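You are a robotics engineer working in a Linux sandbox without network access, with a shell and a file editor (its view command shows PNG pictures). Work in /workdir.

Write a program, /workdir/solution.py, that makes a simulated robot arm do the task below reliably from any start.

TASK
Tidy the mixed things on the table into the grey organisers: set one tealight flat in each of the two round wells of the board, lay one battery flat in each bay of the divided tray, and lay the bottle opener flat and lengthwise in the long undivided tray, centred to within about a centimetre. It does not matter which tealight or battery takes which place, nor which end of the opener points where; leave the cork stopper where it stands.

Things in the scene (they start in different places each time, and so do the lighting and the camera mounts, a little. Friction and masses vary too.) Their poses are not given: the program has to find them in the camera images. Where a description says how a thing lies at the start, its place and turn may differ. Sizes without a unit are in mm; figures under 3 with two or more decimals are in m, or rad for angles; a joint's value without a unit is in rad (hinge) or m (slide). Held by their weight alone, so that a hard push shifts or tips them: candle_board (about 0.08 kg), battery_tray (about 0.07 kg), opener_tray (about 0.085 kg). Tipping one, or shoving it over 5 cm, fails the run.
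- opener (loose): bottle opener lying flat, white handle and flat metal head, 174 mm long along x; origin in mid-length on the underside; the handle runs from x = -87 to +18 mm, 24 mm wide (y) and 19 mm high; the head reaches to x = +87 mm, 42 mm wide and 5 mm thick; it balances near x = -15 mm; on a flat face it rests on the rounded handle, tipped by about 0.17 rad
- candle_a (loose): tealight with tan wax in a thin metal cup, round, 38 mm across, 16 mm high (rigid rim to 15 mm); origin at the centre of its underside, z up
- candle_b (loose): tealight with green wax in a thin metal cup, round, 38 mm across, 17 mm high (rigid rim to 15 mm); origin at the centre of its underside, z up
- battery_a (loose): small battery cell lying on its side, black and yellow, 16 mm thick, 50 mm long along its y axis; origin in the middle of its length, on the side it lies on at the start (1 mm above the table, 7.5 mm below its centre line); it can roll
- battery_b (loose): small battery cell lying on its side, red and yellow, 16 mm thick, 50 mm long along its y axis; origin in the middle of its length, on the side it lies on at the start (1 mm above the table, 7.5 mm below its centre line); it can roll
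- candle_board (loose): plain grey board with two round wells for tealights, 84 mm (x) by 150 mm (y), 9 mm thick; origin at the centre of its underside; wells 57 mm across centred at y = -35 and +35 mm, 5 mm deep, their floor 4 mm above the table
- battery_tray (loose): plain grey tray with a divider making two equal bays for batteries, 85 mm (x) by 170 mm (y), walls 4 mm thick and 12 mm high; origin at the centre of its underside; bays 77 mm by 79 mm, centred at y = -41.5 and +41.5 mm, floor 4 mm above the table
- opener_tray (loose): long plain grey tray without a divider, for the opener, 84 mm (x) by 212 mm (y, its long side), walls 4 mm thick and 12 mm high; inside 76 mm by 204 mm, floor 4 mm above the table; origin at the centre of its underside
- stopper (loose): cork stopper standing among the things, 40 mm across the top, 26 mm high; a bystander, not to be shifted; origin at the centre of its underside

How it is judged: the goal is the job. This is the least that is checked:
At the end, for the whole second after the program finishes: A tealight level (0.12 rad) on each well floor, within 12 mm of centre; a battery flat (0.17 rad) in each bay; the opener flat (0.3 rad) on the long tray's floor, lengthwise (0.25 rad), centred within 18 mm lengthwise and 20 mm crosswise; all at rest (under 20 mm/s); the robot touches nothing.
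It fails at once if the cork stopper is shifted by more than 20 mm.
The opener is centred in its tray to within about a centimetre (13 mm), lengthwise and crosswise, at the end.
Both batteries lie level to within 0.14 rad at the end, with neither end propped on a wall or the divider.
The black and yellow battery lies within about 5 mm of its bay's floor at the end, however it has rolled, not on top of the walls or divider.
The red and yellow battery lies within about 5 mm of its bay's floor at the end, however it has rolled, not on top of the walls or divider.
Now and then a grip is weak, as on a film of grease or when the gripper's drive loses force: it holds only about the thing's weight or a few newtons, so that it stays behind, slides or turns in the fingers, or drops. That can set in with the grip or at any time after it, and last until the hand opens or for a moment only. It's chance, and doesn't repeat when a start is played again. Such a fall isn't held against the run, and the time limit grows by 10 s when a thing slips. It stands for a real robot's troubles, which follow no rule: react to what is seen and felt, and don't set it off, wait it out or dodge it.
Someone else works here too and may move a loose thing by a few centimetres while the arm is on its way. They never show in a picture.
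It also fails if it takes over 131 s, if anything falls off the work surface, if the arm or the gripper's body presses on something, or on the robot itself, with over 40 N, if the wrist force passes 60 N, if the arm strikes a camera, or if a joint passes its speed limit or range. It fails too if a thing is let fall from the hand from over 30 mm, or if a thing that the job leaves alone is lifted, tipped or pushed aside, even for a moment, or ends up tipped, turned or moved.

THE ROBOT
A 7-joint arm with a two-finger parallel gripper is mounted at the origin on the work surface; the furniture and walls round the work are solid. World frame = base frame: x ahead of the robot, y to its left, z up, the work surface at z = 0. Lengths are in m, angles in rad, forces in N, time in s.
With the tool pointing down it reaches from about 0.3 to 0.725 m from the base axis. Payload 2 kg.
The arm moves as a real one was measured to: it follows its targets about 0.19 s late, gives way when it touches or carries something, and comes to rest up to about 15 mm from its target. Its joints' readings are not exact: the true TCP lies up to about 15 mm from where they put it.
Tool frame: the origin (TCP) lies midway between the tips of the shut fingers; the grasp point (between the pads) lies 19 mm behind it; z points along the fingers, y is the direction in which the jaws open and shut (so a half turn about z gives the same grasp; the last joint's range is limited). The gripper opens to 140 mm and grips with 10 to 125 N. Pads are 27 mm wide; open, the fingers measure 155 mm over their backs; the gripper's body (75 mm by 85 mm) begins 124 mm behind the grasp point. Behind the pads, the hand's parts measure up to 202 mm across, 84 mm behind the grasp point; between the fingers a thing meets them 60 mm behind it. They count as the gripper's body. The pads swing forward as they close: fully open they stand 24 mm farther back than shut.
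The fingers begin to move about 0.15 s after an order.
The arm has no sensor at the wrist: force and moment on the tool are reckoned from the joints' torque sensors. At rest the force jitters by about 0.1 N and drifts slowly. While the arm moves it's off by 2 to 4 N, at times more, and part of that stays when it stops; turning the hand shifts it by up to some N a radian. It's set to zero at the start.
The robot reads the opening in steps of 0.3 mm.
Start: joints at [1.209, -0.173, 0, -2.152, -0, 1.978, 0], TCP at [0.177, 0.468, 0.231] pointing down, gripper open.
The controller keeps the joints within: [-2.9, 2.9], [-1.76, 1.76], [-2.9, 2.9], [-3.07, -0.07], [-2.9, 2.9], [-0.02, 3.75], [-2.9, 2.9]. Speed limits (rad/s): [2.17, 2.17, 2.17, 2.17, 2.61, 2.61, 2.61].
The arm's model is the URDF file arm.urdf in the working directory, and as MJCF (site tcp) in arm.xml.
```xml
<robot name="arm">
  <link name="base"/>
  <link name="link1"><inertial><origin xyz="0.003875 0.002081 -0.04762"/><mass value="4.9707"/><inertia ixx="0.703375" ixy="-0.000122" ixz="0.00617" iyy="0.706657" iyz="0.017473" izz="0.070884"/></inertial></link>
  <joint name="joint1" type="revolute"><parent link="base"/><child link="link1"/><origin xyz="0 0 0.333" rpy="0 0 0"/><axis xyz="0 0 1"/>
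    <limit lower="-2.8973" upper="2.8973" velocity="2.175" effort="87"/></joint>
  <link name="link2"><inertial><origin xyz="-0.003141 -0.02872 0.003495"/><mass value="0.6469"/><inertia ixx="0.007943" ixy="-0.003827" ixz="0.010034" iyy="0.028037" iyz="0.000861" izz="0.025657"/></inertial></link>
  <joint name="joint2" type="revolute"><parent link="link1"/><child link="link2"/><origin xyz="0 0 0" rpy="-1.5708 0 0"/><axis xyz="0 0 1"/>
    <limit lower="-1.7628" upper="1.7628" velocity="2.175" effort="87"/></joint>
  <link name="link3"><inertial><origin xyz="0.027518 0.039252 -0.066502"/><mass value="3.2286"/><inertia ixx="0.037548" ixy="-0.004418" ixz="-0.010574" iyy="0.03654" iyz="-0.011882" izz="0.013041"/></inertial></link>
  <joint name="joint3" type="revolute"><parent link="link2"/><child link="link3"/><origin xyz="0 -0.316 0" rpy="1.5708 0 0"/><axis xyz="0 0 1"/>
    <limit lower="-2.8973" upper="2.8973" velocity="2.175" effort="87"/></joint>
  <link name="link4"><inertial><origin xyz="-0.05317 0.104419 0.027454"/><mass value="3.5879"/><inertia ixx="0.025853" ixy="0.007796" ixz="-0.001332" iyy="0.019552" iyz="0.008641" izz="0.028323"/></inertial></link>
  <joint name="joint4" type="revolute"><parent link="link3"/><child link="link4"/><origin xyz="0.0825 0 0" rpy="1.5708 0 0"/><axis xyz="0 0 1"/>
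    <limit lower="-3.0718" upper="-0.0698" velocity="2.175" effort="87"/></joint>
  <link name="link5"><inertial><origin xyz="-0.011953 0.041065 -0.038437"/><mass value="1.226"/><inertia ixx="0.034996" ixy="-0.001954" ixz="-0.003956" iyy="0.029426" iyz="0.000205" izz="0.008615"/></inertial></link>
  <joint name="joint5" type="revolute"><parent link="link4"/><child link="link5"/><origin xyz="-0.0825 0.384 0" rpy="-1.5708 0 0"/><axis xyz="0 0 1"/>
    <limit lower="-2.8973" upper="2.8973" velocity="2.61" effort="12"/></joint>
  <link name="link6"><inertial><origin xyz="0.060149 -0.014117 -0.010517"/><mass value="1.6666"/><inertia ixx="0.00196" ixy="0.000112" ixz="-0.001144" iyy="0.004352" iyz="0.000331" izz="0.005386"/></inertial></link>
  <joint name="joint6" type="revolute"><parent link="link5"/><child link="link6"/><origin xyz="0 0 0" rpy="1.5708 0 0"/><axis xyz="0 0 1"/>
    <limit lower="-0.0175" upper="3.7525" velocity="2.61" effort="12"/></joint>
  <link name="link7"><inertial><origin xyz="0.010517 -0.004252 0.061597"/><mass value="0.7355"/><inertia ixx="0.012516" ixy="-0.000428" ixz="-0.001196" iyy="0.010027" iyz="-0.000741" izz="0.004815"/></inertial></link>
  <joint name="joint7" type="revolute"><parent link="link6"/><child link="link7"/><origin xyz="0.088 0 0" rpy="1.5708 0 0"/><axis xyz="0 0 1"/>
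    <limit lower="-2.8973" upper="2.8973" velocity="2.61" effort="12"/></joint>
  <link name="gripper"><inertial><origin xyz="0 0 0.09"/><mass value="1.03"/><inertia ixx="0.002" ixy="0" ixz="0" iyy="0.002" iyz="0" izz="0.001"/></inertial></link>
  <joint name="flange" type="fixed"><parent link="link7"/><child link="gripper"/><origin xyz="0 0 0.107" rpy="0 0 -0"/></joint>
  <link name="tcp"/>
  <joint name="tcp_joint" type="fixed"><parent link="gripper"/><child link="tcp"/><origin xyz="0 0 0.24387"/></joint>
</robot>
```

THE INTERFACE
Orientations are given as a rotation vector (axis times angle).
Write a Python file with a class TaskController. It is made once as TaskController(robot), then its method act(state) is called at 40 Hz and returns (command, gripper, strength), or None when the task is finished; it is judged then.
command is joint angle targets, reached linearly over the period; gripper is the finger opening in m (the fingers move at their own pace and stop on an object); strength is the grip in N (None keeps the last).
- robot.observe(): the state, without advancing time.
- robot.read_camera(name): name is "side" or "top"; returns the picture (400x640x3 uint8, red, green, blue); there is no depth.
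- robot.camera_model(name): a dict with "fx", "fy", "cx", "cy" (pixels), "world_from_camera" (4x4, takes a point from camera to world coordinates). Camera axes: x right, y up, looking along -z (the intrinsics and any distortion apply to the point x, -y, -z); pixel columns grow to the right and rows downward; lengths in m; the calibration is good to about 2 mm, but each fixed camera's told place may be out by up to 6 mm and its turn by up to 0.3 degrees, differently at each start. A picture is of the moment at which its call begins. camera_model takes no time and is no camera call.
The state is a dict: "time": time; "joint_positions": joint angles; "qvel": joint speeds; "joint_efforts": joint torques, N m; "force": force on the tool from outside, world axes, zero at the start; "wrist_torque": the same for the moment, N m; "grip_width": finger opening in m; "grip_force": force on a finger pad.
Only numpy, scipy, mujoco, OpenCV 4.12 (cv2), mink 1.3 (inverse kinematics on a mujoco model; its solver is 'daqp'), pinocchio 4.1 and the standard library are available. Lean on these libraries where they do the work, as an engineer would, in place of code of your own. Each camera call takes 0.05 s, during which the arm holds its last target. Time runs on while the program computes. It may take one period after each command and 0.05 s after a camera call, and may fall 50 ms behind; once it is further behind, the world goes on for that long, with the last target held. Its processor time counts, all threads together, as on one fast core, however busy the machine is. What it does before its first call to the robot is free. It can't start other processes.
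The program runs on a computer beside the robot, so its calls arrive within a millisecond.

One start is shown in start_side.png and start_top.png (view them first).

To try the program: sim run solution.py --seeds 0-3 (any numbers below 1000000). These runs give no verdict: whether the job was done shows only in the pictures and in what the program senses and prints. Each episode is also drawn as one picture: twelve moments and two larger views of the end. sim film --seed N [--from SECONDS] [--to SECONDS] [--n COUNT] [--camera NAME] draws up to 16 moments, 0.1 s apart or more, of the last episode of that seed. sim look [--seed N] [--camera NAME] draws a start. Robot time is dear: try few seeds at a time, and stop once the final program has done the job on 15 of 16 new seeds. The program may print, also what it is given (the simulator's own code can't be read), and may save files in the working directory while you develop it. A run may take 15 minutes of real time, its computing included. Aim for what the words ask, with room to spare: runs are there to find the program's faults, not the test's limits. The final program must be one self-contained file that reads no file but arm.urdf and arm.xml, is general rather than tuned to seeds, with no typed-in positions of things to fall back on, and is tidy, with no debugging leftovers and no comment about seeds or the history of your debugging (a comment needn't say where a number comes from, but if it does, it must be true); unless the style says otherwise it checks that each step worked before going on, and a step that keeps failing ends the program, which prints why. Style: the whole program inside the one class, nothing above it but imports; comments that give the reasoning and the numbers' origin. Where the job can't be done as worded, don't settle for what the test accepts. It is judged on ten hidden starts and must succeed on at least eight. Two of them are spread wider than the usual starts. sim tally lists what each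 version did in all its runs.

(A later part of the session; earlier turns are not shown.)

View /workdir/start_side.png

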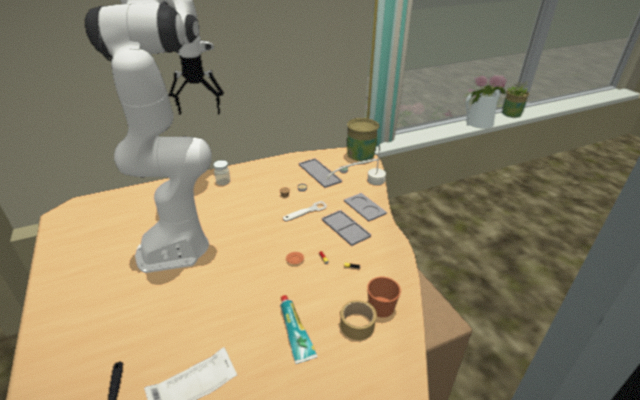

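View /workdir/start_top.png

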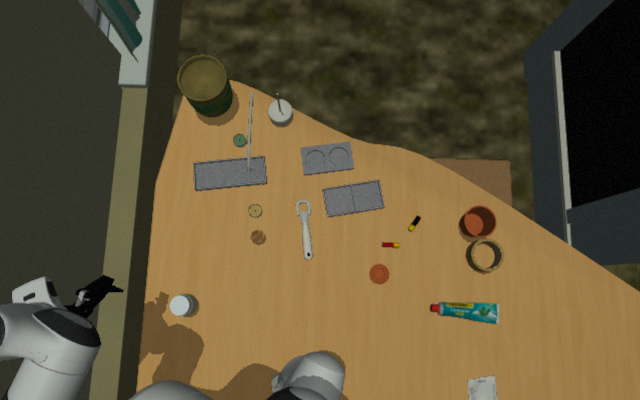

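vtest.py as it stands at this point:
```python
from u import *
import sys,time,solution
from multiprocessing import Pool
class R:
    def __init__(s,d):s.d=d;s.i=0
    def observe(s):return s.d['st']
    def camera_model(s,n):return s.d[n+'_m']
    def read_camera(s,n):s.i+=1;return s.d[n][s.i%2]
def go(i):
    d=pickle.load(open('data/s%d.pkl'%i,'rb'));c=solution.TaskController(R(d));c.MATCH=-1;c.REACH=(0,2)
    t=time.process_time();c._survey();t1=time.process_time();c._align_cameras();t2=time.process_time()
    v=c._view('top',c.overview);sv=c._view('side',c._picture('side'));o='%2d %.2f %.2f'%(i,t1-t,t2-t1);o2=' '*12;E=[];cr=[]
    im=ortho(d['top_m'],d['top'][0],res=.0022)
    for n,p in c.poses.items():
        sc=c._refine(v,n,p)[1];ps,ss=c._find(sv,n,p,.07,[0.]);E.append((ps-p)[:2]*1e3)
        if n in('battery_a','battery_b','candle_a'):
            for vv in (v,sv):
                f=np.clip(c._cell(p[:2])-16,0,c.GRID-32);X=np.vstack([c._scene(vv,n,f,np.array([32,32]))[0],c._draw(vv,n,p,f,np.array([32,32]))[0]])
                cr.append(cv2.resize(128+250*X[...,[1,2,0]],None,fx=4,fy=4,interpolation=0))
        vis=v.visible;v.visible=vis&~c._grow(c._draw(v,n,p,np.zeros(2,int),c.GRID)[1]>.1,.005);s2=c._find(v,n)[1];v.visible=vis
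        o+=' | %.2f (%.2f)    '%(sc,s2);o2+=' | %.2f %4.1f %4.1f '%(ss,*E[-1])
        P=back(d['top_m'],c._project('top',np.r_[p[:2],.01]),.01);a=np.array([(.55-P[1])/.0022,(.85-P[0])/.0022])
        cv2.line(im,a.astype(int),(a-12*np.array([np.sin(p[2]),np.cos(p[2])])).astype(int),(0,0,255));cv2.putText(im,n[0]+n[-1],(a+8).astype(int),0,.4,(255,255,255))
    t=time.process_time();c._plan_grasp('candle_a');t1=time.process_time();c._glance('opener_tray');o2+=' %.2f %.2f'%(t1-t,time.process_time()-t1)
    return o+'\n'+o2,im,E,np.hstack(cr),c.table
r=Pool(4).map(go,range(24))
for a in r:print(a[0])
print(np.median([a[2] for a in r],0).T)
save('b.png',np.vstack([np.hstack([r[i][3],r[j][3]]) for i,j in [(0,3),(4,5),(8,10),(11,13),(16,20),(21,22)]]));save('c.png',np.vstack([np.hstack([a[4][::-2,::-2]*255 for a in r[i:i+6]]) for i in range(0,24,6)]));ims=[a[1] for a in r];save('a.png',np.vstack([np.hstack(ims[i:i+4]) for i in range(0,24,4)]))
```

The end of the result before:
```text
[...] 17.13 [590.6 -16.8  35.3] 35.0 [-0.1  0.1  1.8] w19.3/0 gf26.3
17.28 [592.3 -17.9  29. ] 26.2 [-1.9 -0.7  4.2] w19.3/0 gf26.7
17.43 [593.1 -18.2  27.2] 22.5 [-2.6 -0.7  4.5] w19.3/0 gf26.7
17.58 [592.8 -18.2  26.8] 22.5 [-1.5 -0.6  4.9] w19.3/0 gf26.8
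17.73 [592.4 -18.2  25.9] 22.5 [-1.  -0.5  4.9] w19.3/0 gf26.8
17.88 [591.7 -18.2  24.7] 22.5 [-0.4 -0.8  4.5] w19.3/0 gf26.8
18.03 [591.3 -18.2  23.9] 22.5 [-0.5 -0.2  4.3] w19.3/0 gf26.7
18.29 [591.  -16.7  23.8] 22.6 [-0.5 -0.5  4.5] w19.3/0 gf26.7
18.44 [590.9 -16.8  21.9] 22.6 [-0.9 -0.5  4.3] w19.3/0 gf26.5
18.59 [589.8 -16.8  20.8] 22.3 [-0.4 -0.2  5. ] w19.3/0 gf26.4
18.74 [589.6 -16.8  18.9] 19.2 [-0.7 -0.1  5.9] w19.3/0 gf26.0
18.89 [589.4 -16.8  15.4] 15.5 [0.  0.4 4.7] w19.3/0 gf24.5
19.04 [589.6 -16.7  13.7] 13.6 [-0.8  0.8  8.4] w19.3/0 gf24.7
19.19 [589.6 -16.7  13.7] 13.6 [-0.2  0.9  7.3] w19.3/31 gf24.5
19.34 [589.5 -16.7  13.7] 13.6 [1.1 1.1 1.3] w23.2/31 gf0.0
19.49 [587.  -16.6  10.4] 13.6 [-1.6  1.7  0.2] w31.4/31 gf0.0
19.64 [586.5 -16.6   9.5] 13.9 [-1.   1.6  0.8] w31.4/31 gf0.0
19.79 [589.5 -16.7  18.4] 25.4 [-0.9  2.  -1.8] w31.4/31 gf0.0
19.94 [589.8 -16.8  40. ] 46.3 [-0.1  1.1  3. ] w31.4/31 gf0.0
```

```bash
cd /workdir; sim run solution.py --seeds 100-107 | sed 's/(forces smoothed.*limit)//' | grep -v printed:
```

```text
seed 100: ran (65.13 s, 2.8 s of it while the program computed)
  peaks : {'wrist_N': 10.15, 'joint_speed': 0.67}
    Done: all five things were seen in their places.
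seed 101: ran (68.24 s, 2.17 s of it while the program computed)
  peaks : {'wrist_N': 9.31, 'joint_speed': 0.63}
    Done: all five things were seen in their places.
seed 102: ran (73.57 s, 2.84 s of it while the program computed)
  peaks : {'wrist_N': 9.92, 'joint_speed': 0.62}; upsets: ['candle_a was moved 26 mm at 3.5 s']
    Done: all five things were seen in their places.
seed 103: ran (75.84 s, 3.04 s of it while the program computed)
  peaks : {'wrist_N': 7.91, 'joint_speed': 0.62}; upsets: ['candle_a was moved 18 mm at 4.0 s']
    Done: all five things were seen in their places.
seed 104: ran (71.11 s, 4.03 s of it while the program computed)
  peaks : {'wrist_N': 9.76, 'joint_speed': 0.64}
    Done: all five things were seen in their places.
seed 105: ran (75.58 s, 2.52 s of it while the program computed)
  peaks : {'wrist_N': 9.25, 'joint_speed': 0.63}; upsets: ['candle_a was moved 29 mm at 32.5 s']
    Done: all five things were seen in their places.
seed 106: ran (75.6 s, 4.7 s of it while the program computed)
  peaks : {'wrist_N': 10.51, 'joint_speed': 0.62}
    Done: all five things were seen in their places.
seed 107: ran (68.72 s, 3.94 s of it while the program computed)
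  peaks : {'wrist_N': 9.14, 'joint_speed': 0.62}
    Done: all five things were seen in their places.
seed 100 drawn, picture: /workdir/pics/film_62_100.png
seed 101 drawn, picture: /workdir/pics/film_62_101.png
seed 102 drawn, picture: /workdir/pics/film_62_102.png
seed 103 drawn, picture: /workdir/pics/film_62_103.png
seed 104 drawn, picture: /workdir/pics/film_62_104.png
seed 105 drawn, picture: /workdir/pics/film_62_105.png
seed 106 drawn, picture: /workdir/pics/film_62_106.png
seed 107 drawn, picture: /workdir/pics/film_62_107.png
8 run
```

```bash
cd /workdir; sim run solution.py --seeds 108-115 | sed 's/(forces smoothed.*limit)//' | grep -v -e printed: -e drawn; python3 -c "
import cv2,glob,numpy as np
ims=[]
for s in range(100,116):
    im=cv2.imread(glob.glob('pics/film_*_%d.png'%s)[-1])[775:1015,110:460];im=cv2.resize(im,(490,336),interpolation=cv2.INTER_CUBIC);cv2.putText(im,str(s),(430,20),0,.7,(255,255,255),2);ims.append(im)
cv2.imwrite('a.png',np.vstack([np.hstack(ims[i:i+4]) for i in range(0,16,4)]))"
```

View /workdir/a.png

```text
seed 108: ran (77.31 s, 4.98 s of it while the program computed)
  peaks : {'wrist_N': 9.96, 'joint_speed': 0.63}; upsets: ['candle_a was moved 27 mm at 5.0 s']
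    Done: all five things were seen in their places.
seed 109: ran (75.84 s, 5.62 s of it while the program computed)
  peaks : {'wrist_N': 9.36, 'joint_speed': 0.62}
    Done: all five things were seen in their places.
seed 110: ran (105.8 s, 6.67 s of it while the program computed)
  peaks : {'wrist_N': 8.84, 'joint_speed': 0.62}
    Done: all five things were seen in their places.
seed 111: ran (64.09 s, 3.62 s of it while the program computed)
  peaks : {'wrist_N': 9.87, 'joint_speed': 0.62}
    Done: all five things were seen in their places.
seed 112: ran (72.76 s, 2.86 s of it while the program computed)
  peaks : {'wrist_N': 10.3, 'joint_speed': 0.62}
    Done: all five things were seen in their places.
seed 113: ran (70.56 s, 2.83 s of it while the program computed)
  peaks : {'wrist_N': 9.23, 'joint_speed': 0.62}
    Done: all five things were seen in their places.
seed 114: ran (71.23 s, 4.31 s of it while the program computed)
  peaks : {'wrist_N': 9.29, 'joint_speed': 0.66}
    Done: all five things were seen in their places.
seed 115: ran (68.38 s, 3.45 s of it while the program computed)
  peaks : {'wrist_N': 9.42, 'joint_speed': 0.62}
    Done: all five things were seen in their places.
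8 run
```

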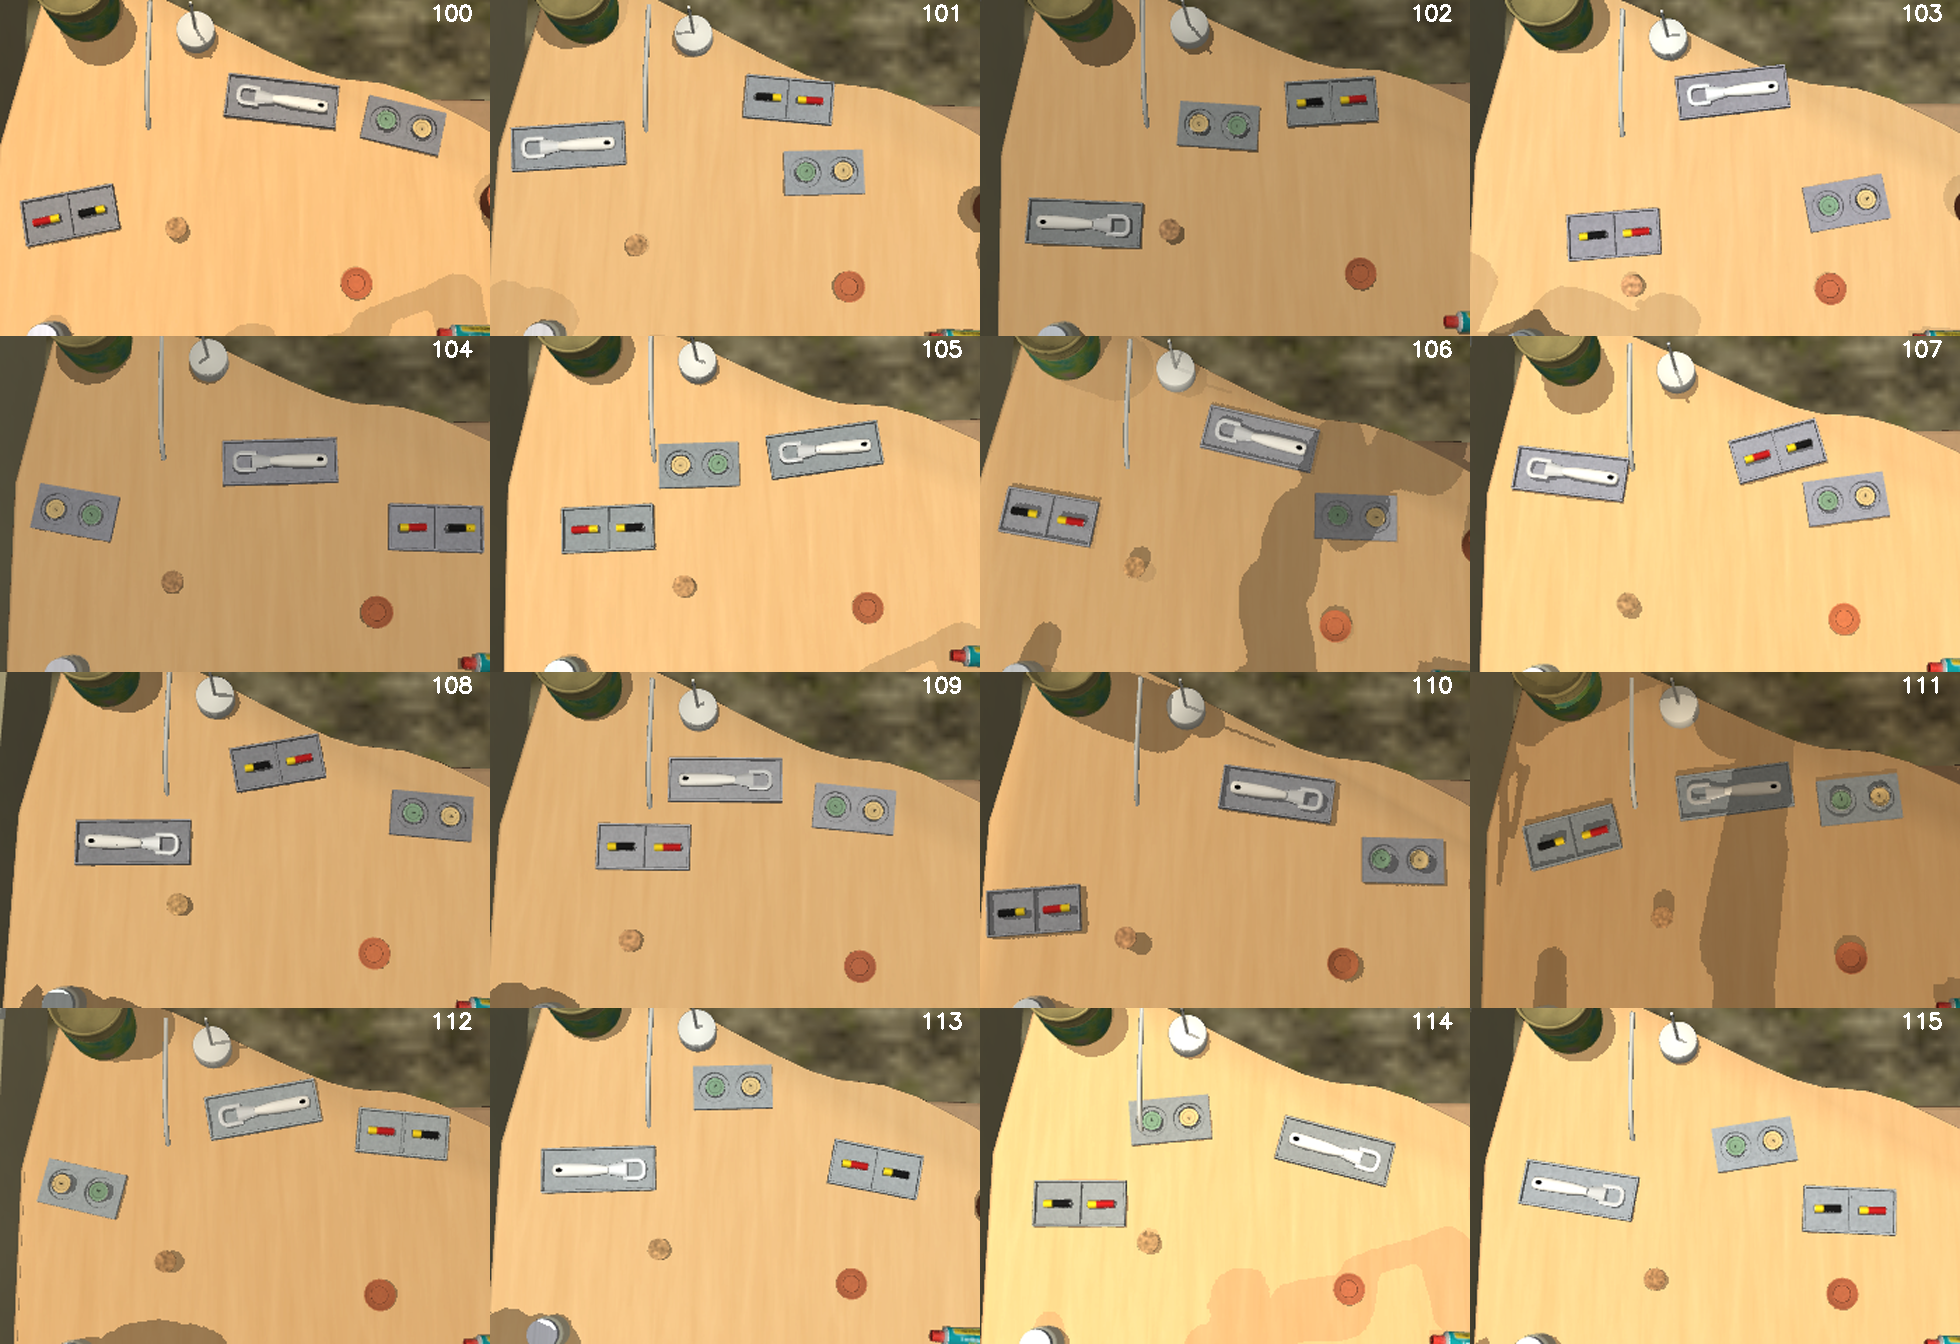

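```bash
cd /workdir; f=$(sim film --seed 110 --from 3 --to 105 --n 16 --camera top | grep -o '/workdir.*png' | head -1); cp $f a.png; sim tally
```

View /workdir/a.png

```text
version 1, probe0.py: 4 runs, on seeds 0-3; peak wrist force 0 N, highest fall 0 mm, largest shift of a thing to be left alone 0 mm
version 2, probe1.py: 1 runs, on seeds 0; peak wrist force 16 N, highest fall 0 mm, largest shift of a thing to be left alone 0 mm
version 3, probe0.py: 20 runs, on seeds 4-23; peak wrist force 0 N, highest fall 0 mm, largest shift of a thing to be left alone 0 mm
version 4, dev.py: 1 runs, on seeds 1; peak wrist force 10 N, highest fall 0 mm, largest shift of a thing to be left alone 0 mm
version 5, dev.py: 4 runs, on seeds 2-5; peak wrist force 13 N, highest fall 0 mm, largest shift of a thing to be left alone 0 mm
version 6, dev.py: 8 runs, on seeds 3-10; peak wrist force 11 N, highest fall 0 mm, largest shift of a thing to be left alone 0 mm
version 7, dev.py: 4 runs, on seeds 11-14; peak wrist force 10 N, highest fall 3 mm, largest shift of a thing to be left alone 0 mm
version 8, dev.py: 4 runs, on seeds 11-14; peak wrist force 10 N, highest fall 4 mm, largest shift of a thing to be left alone 0 mm
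version 9, dev.py: 4 runs, on seeds 11-14; peak wrist force 11 N, highest fall 4 mm, largest shift of a thing to be left alone 0 mm
version 10, dev.py: 4 runs, on seeds 20-23; peak wrist force 9 N, highest fall 0 mm, largest shift of a thing to be left alone 0 mm
version 11, solution.py as it stands: 16 runs, on seeds 100-115; peak wrist force 10 N, highest fall 0 mm, largest shift of a thing to be left alone 0 mm
```

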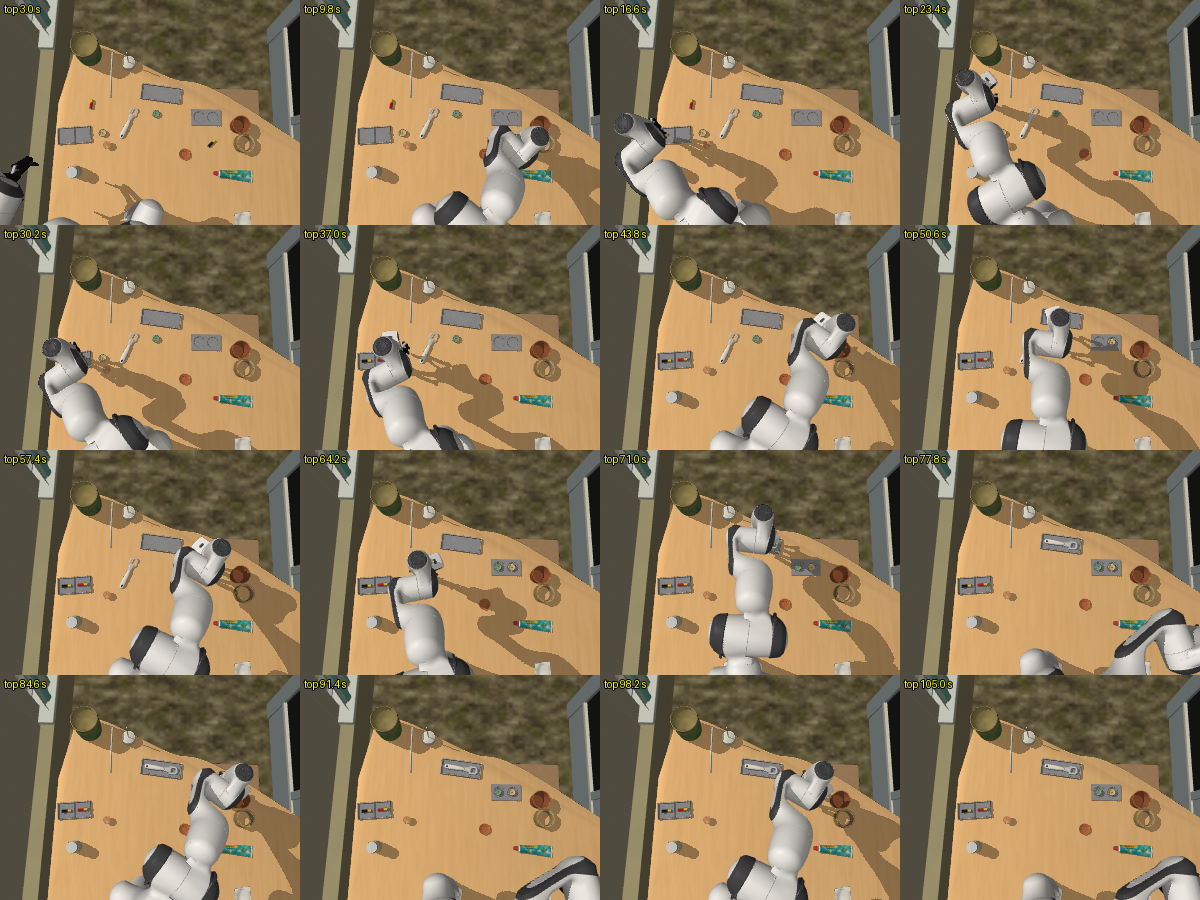

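```bash
cd /workdir; cat > t6.py <<'E'
exec(open('vtest.py').read().split('def go')[0])
def go(i):
    d=pickle.load(open('data/s%d.pkl'%i,'rb'));c=solution.TaskController(R(d));c._survey();c._align_cameras();o='%2d'%i
    v=c._view('side',c._picture('side'))
    for n in c.ORGANISERS:
        p=c.poses[n].copy();q,s=c._refine(v,n,p);o+=' | (%.2f %5.2f) %.2f %4.1f %4.1f %s'%(*p[:2],s,*(q-p)[:2]*1e3,c._glance(n));c.poses[n]=p
    return o
for a in Pool(4).map(go,range(24)):print(a)
for s in range(3,15):
    d=pickle.load(open('data/r%d.pkl'%s,'rb'))
    print(s,d['poses']['candle_board'][:2].round(2),[x.split('board')[1] for x in d['txt'] if 'find side candle_board' in x][1:5])
E
OMP_NUM_THREADS=1 python3 t6.py; f=$(sim film --seed 110 --from 42.5 --to 97 --n 6 --camera side | grep -o '/workdir.*png' | head -1); cp $f b.png; f=$(sim film --seed 110 --from 77.8 --to 105 --n 3 --camera top | grep -o '/workdir.*png' | head -1); python3 -c "
import cv2;im=cv2.imread('$f');print(im.shape);cv2.imwrite('a.png',cv2.resize(im,None,fx=1900/im.shape[1],fy=1900/im.shape[1],interpolation=cv2.INTER_CUBIC))"
```

View /workdir/a.png

View /workdir/b.png

```text
 0 | (0.49  0.20) 0.98  0.3 -0.3 there | (0.66  0.13) 0.96 -1.5  0.2 there | (0.45 -0.23) 0.98 -0.9 -1.2 there
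 1 | (0.43  0.23) 0.98  0.1 -0.3 there | (0.60 -0.20) 0.98 -2.3 -1.6 there | (0.61  0.10) 0.98 -2.0  0.0 there
 2 | (0.64 -0.17) 0.99 -0.3  0.0 there | (0.57  0.06) 0.99 -1.8 -1.4 there | (0.39  0.26) 0.99 -1.2 -1.2 there
 3 | (0.58  0.26) 0.98 -0.1 -0.4 there | (0.62 -0.19) 0.99 -2.3 -1.7 there | (0.66  0.01) 0.99 -1.7 -1.0 there
 4 | (0.60 -0.21) 0.98  0.1 -0.7 there | (0.62  0.05) 0.98 -2.9 -1.7 there | (0.61  0.32) 0.99 -2.8 -0.6 there
 5 | (0.65  0.05) 0.97 -0.4 -0.7 there | (0.42  0.36) 0.98 -2.5  0.0 there | (0.57 -0.19) 0.98 -2.2 -1.0 there
 6 | (0.64  0.02) 0.98  0.1 -0.8 there | (0.43  0.35) 0.98 -1.7 -0.9 there | (0.56 -0.32) 0.98 -1.9 -0.4 there
 7 | (0.60  0.28) 0.97  0.2  0.3 there | (0.65  0.03) 0.96 -2.5 -1.1 there | (0.53 -0.11) 0.98 -2.9 -0.1 there
 8 | (0.54  0.03) 0.97 -0.3 -0.3 there | (0.56 -0.23) 0.98 -1.4 -1.6 there | (0.52  0.27) 0.98 -1.6 -1.4 there
 9 | (0.40  0.15) 0.96 -0.1  0.5 there | (0.66  0.05) 0.94 -1.5 -1.6 there | (0.54 -0.22) 0.97 -1.3 -0.7 there
10 | (0.46  0.19) 0.97 -0.1  0.4 there | (0.63  0.09) 0.97 -2.3 -1.4 there | (0.61 -0.23) 0.99 -2.1 -0.9 there
11 | (0.63  0.13) 0.97  0.0  0.2 there | (0.57 -0.14) 0.98 -4.0 -1.4 there | (0.43  0.33) 0.98 -4.2 -0.8 there
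12 | (0.41  0.18) 0.98 -0.0 -0.8 there | (0.56  0.10) 0.98 -2.6  1.1 there | (0.60 -0.24) 0.98 -2.6 -0.8 there
13 | (0.51  0.25) 0.98  0.0 -0.1 there | (0.65  0.06) 0.98 -2.2 -1.0 there | (0.63 -0.14) 0.99 -1.5 -0.3 there
14 | (0.59  0.20) 0.98  0.0 -0.2 there | (0.54 -0.32) 0.96 -3.7 -0.5 there | (0.61 -0.10) 0.99 -3.7 -0.4 there
15 | (0.66  0.06) 0.97 -0.1 -0.2 there | (0.55 -0.15) 0.98 -2.6 -1.2 there | (0.46  0.31) 0.98 -2.6 -0.4 there
16 | (0.40  0.19) 0.97 -0.2 -0.5 there | (0.55  0.06) 0.96 -2.5 -1.3 there | (0.41 -0.26) 0.97 -2.7 -0.9 there
17 | (0.61 -0.11) 0.98  0.3 -0.2 there | (0.48 -0.26) 0.98 -3.6 -0.9 there | (0.40  0.20) 0.98 -4.3 -1.7 there
18 | (0.60  0.13) 0.97 -0.0 -0.2 there | (0.60 -0.19) 0.98 -2.3 -1.8 there | (0.48  0.33) 0.98 -2.5 -0.7 there
19 | (0.40  0.25) 0.98 -0.1 -0.1 there | (0.42 -0.26) 0.98 -2.1 -1.7 there | (0.62  0.00) 0.98 -2.2 -0.4 there
20 | (0.59 -0.03) 1.00  0.2 -0.4 there | (0.45 -0.31) 0.97 -3.1  0.0 there | (0.42  0.24) 1.00 -3.2 -2.2 there
21 | (0.65  0.06) 0.98 -0.4 -1.1 there | (0.45  0.37) 0.99 -1.6  1.6 there | (0.45 -0.20) 0.99 -1.6 -0.4 there
22 | (0.67 -0.06) 0.98 -0.2 -1.2 there | (0.50  0.27) 0.96 -2.3 -0.2 there | (0.55 -0.33) 0.96 -1.6 -0.0 there
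23 | (0.59 -0.25) 0.98 -0.1 -0.5 there | (0.58  0.03) 0.98 -2.2 -1.5 there | (0.61  0.23) 0.98 -1.8 -0.6 there
3 [0.66 0.01] [' 0.98 [-0.14  0.9   0.01]', ' 0.98 [-0.29  0.92  0.01]', ' 0.96 [-0.47 -1.4   0.  ]', ' 0.97 [-1.02 -1.33  0.01]']
4 [0.61 0.33] [' 0.98 [0.28 0.85 0.  ]', ' 0.97 [0.69 2.36 0.  ]', ' 0.97 [0.04 0.56 0.  ]', ' 0.96 [0.2  0.97 0.01]']
5 [ 0.57 -0.19] [' 0.94 [ 0.35  0.21 -0.  ]', ' 0.93 [ 0.71  0.55 -0.  ]', ' 0.92 [0.28 1.39 0.01]', ' 0.93 [ 0.55  1.03 -0.01]']
6 [ 0.56 -0.32] [' 0.97 [ 0.18  0.96 -0.01]', ' 0.96 [ 0.23  1.02 -0.  ]', ' 0.95 [-0.02  1.27  0.  ]', ' 0.95 [-0.08  0.77 -0.  ]']
7 [ 0.53 -0.12] [' 0.9 [-0.04  1.32 -0.01]', ' 0.91 [ 0.24  1.46 -0.01]', ' 0.9 [-0.03  1.9   0.01]', ' 0.9 [ 0.21  1.96 -0.  ]']
8 [0.52 0.27] [' 0.95 [-0.19  0.67  0.01]', ' 0.94 [-0.01  0.83 -0.  ]', ' 0.94 [ 0.76 -0.22 -0.02]', ' 0.93 [ 0.31 -0.27 -0.01]']
9 [ 0.54 -0.22] [' 0.96 [ 0.57  0.72 -0.  ]', ' 0.94 [ 0.84  1.25 -0.02]', ' 0.91 [ 1.55  0.62 -0.01]', ' 0.9 [ 1.45  1.22 -0.01]']
10 [ 0.62 -0.24] [' 0.96 [-0.32 -0.55  0.  ]', ' 0.95 [-0.1  -0.35  0.  ]', ' 0.95 [-0.    0.21  0.  ]', ' 0.95 [ 0.1   0.16 -0.  ]']
11 [0.43 0.33] [' 0.96 [-0.14  0.56  0.  ]', ' 0.92 [-0.14  0.33  0.01]', ' 0.96 [0.18 0.73 0.  ]', ' 0.94 [0.28 1.19 0.  ]']
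12 [ 0.59 -0.25] [' 0.96 [ 0.49  0.59 -0.  ]', ' 0.93 [ 0.75  0.75 -0.  ]', ' 0.95 [0.38 1.47 0.  ]', ' 0.94 [ 0.52  1.16 -0.01]']
13 [ 0.63 -0.14] [' 0.97 [-0.09  0.32  0.  ]', ' 0.94 [0.05 0.44 0.  ]', ' 0.96 [0.19 1.43 0.  ]', ' 0.95 [0.22 1.21 0.  ]']
14 [ 0.6 -0.1] [' 0.98 [ 0.32  0.94 -0.01]', ' 0.97 [ 0.41  1.04 -0.01]', ' 0.94 [ 0.36 -0.07 -0.01]', ' 0.93 [ 0.27  0.06 -0.01]']
(900, 1200, 3)
```

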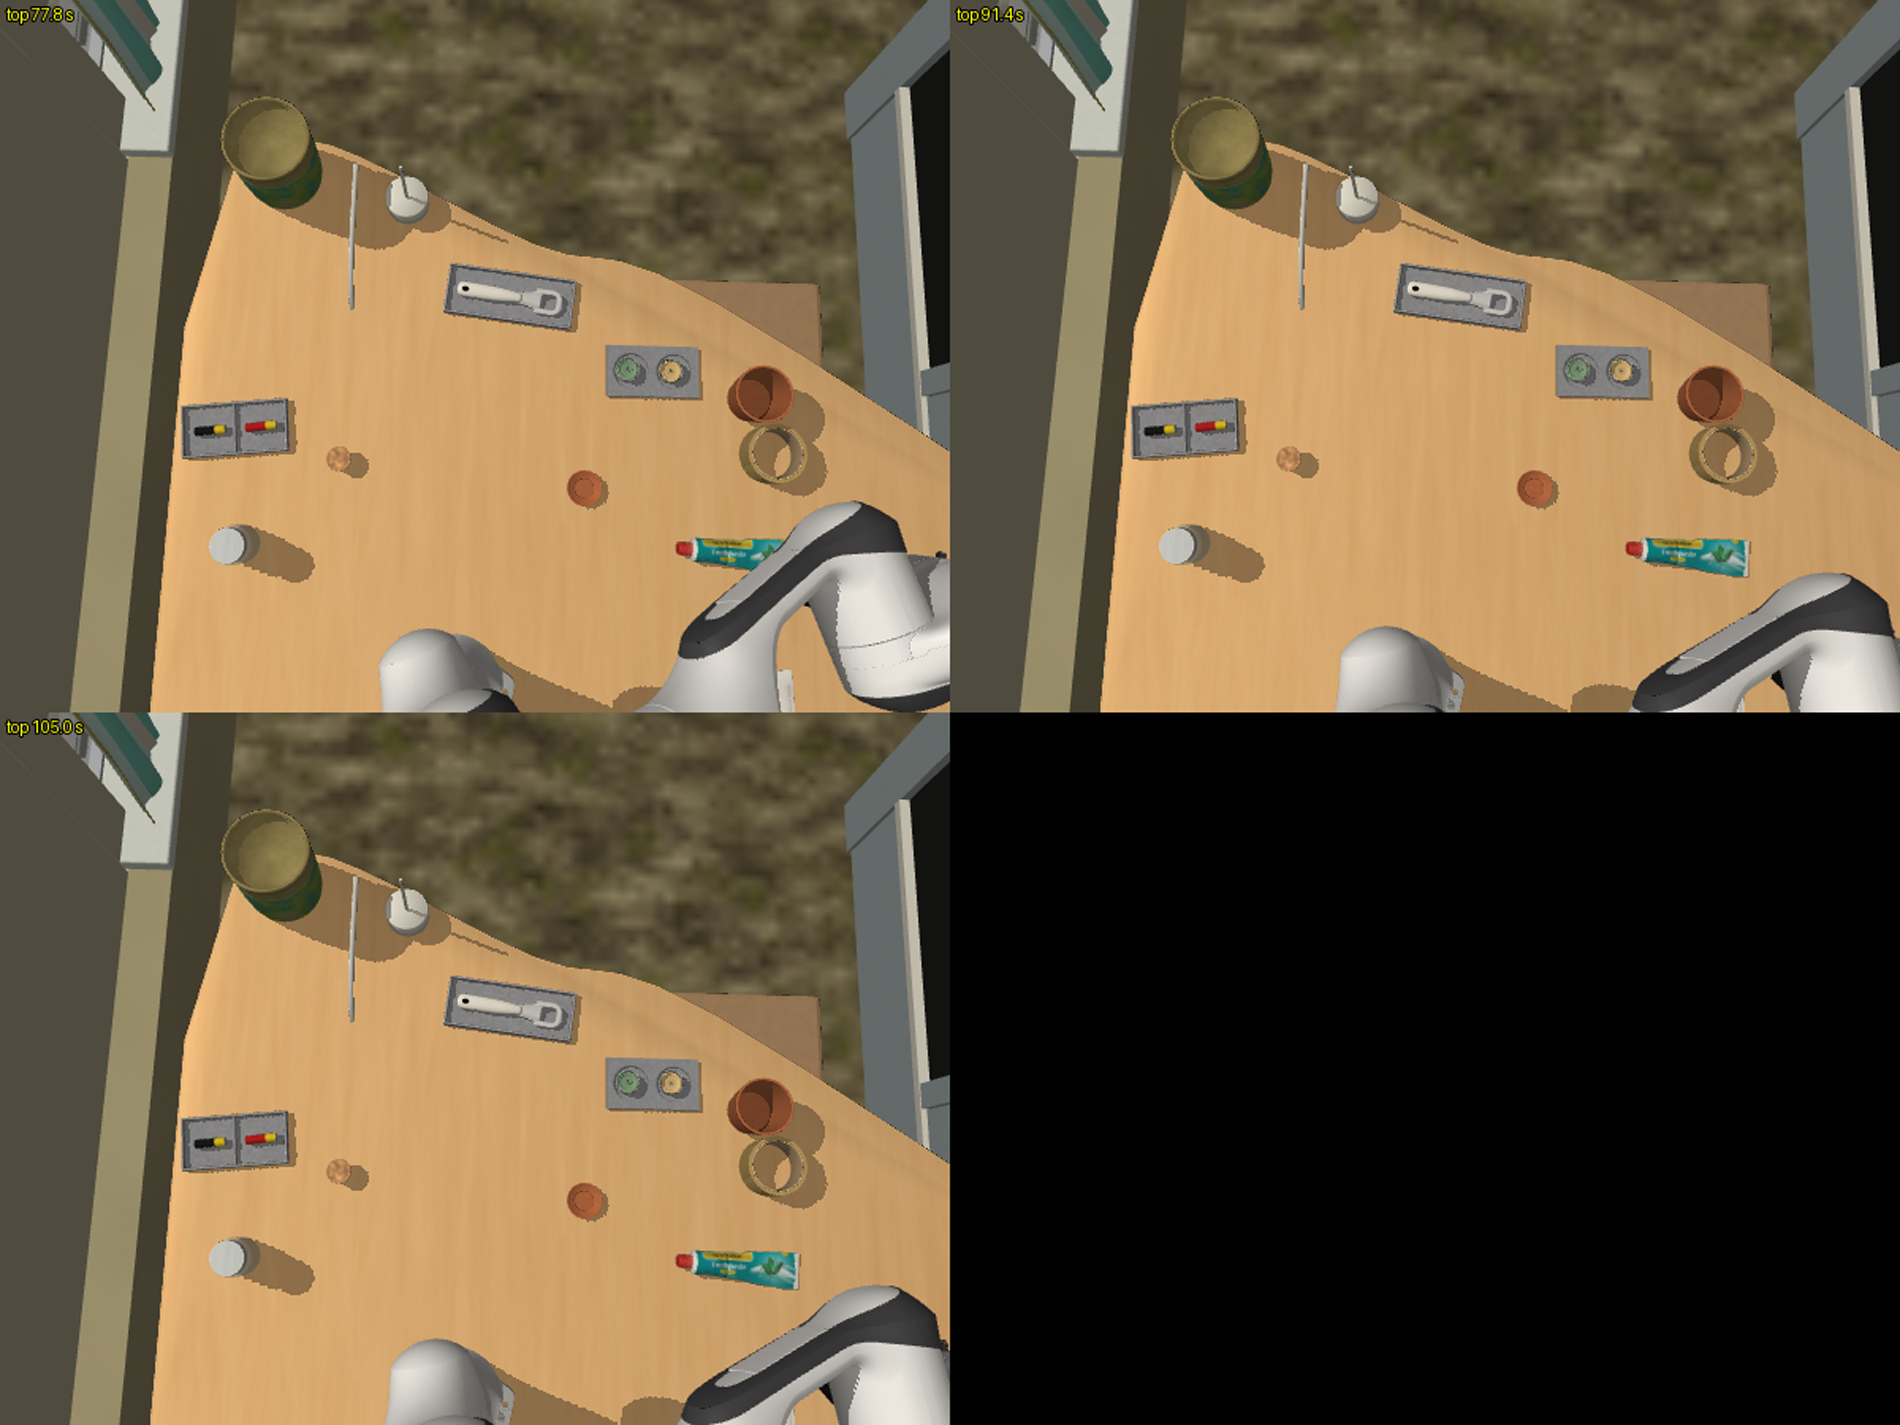

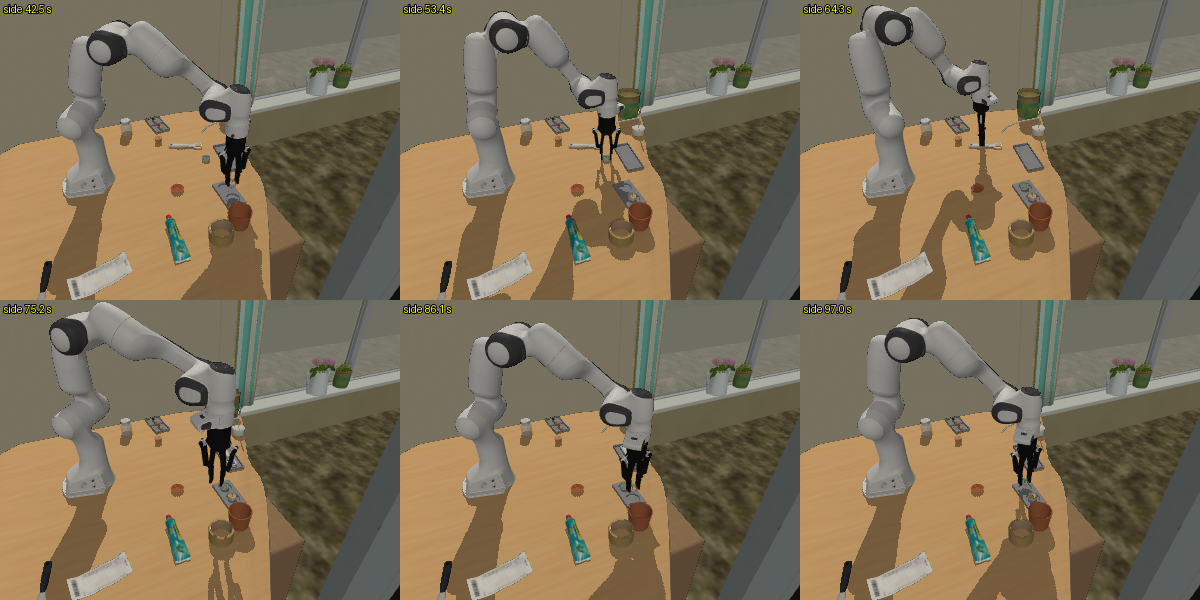

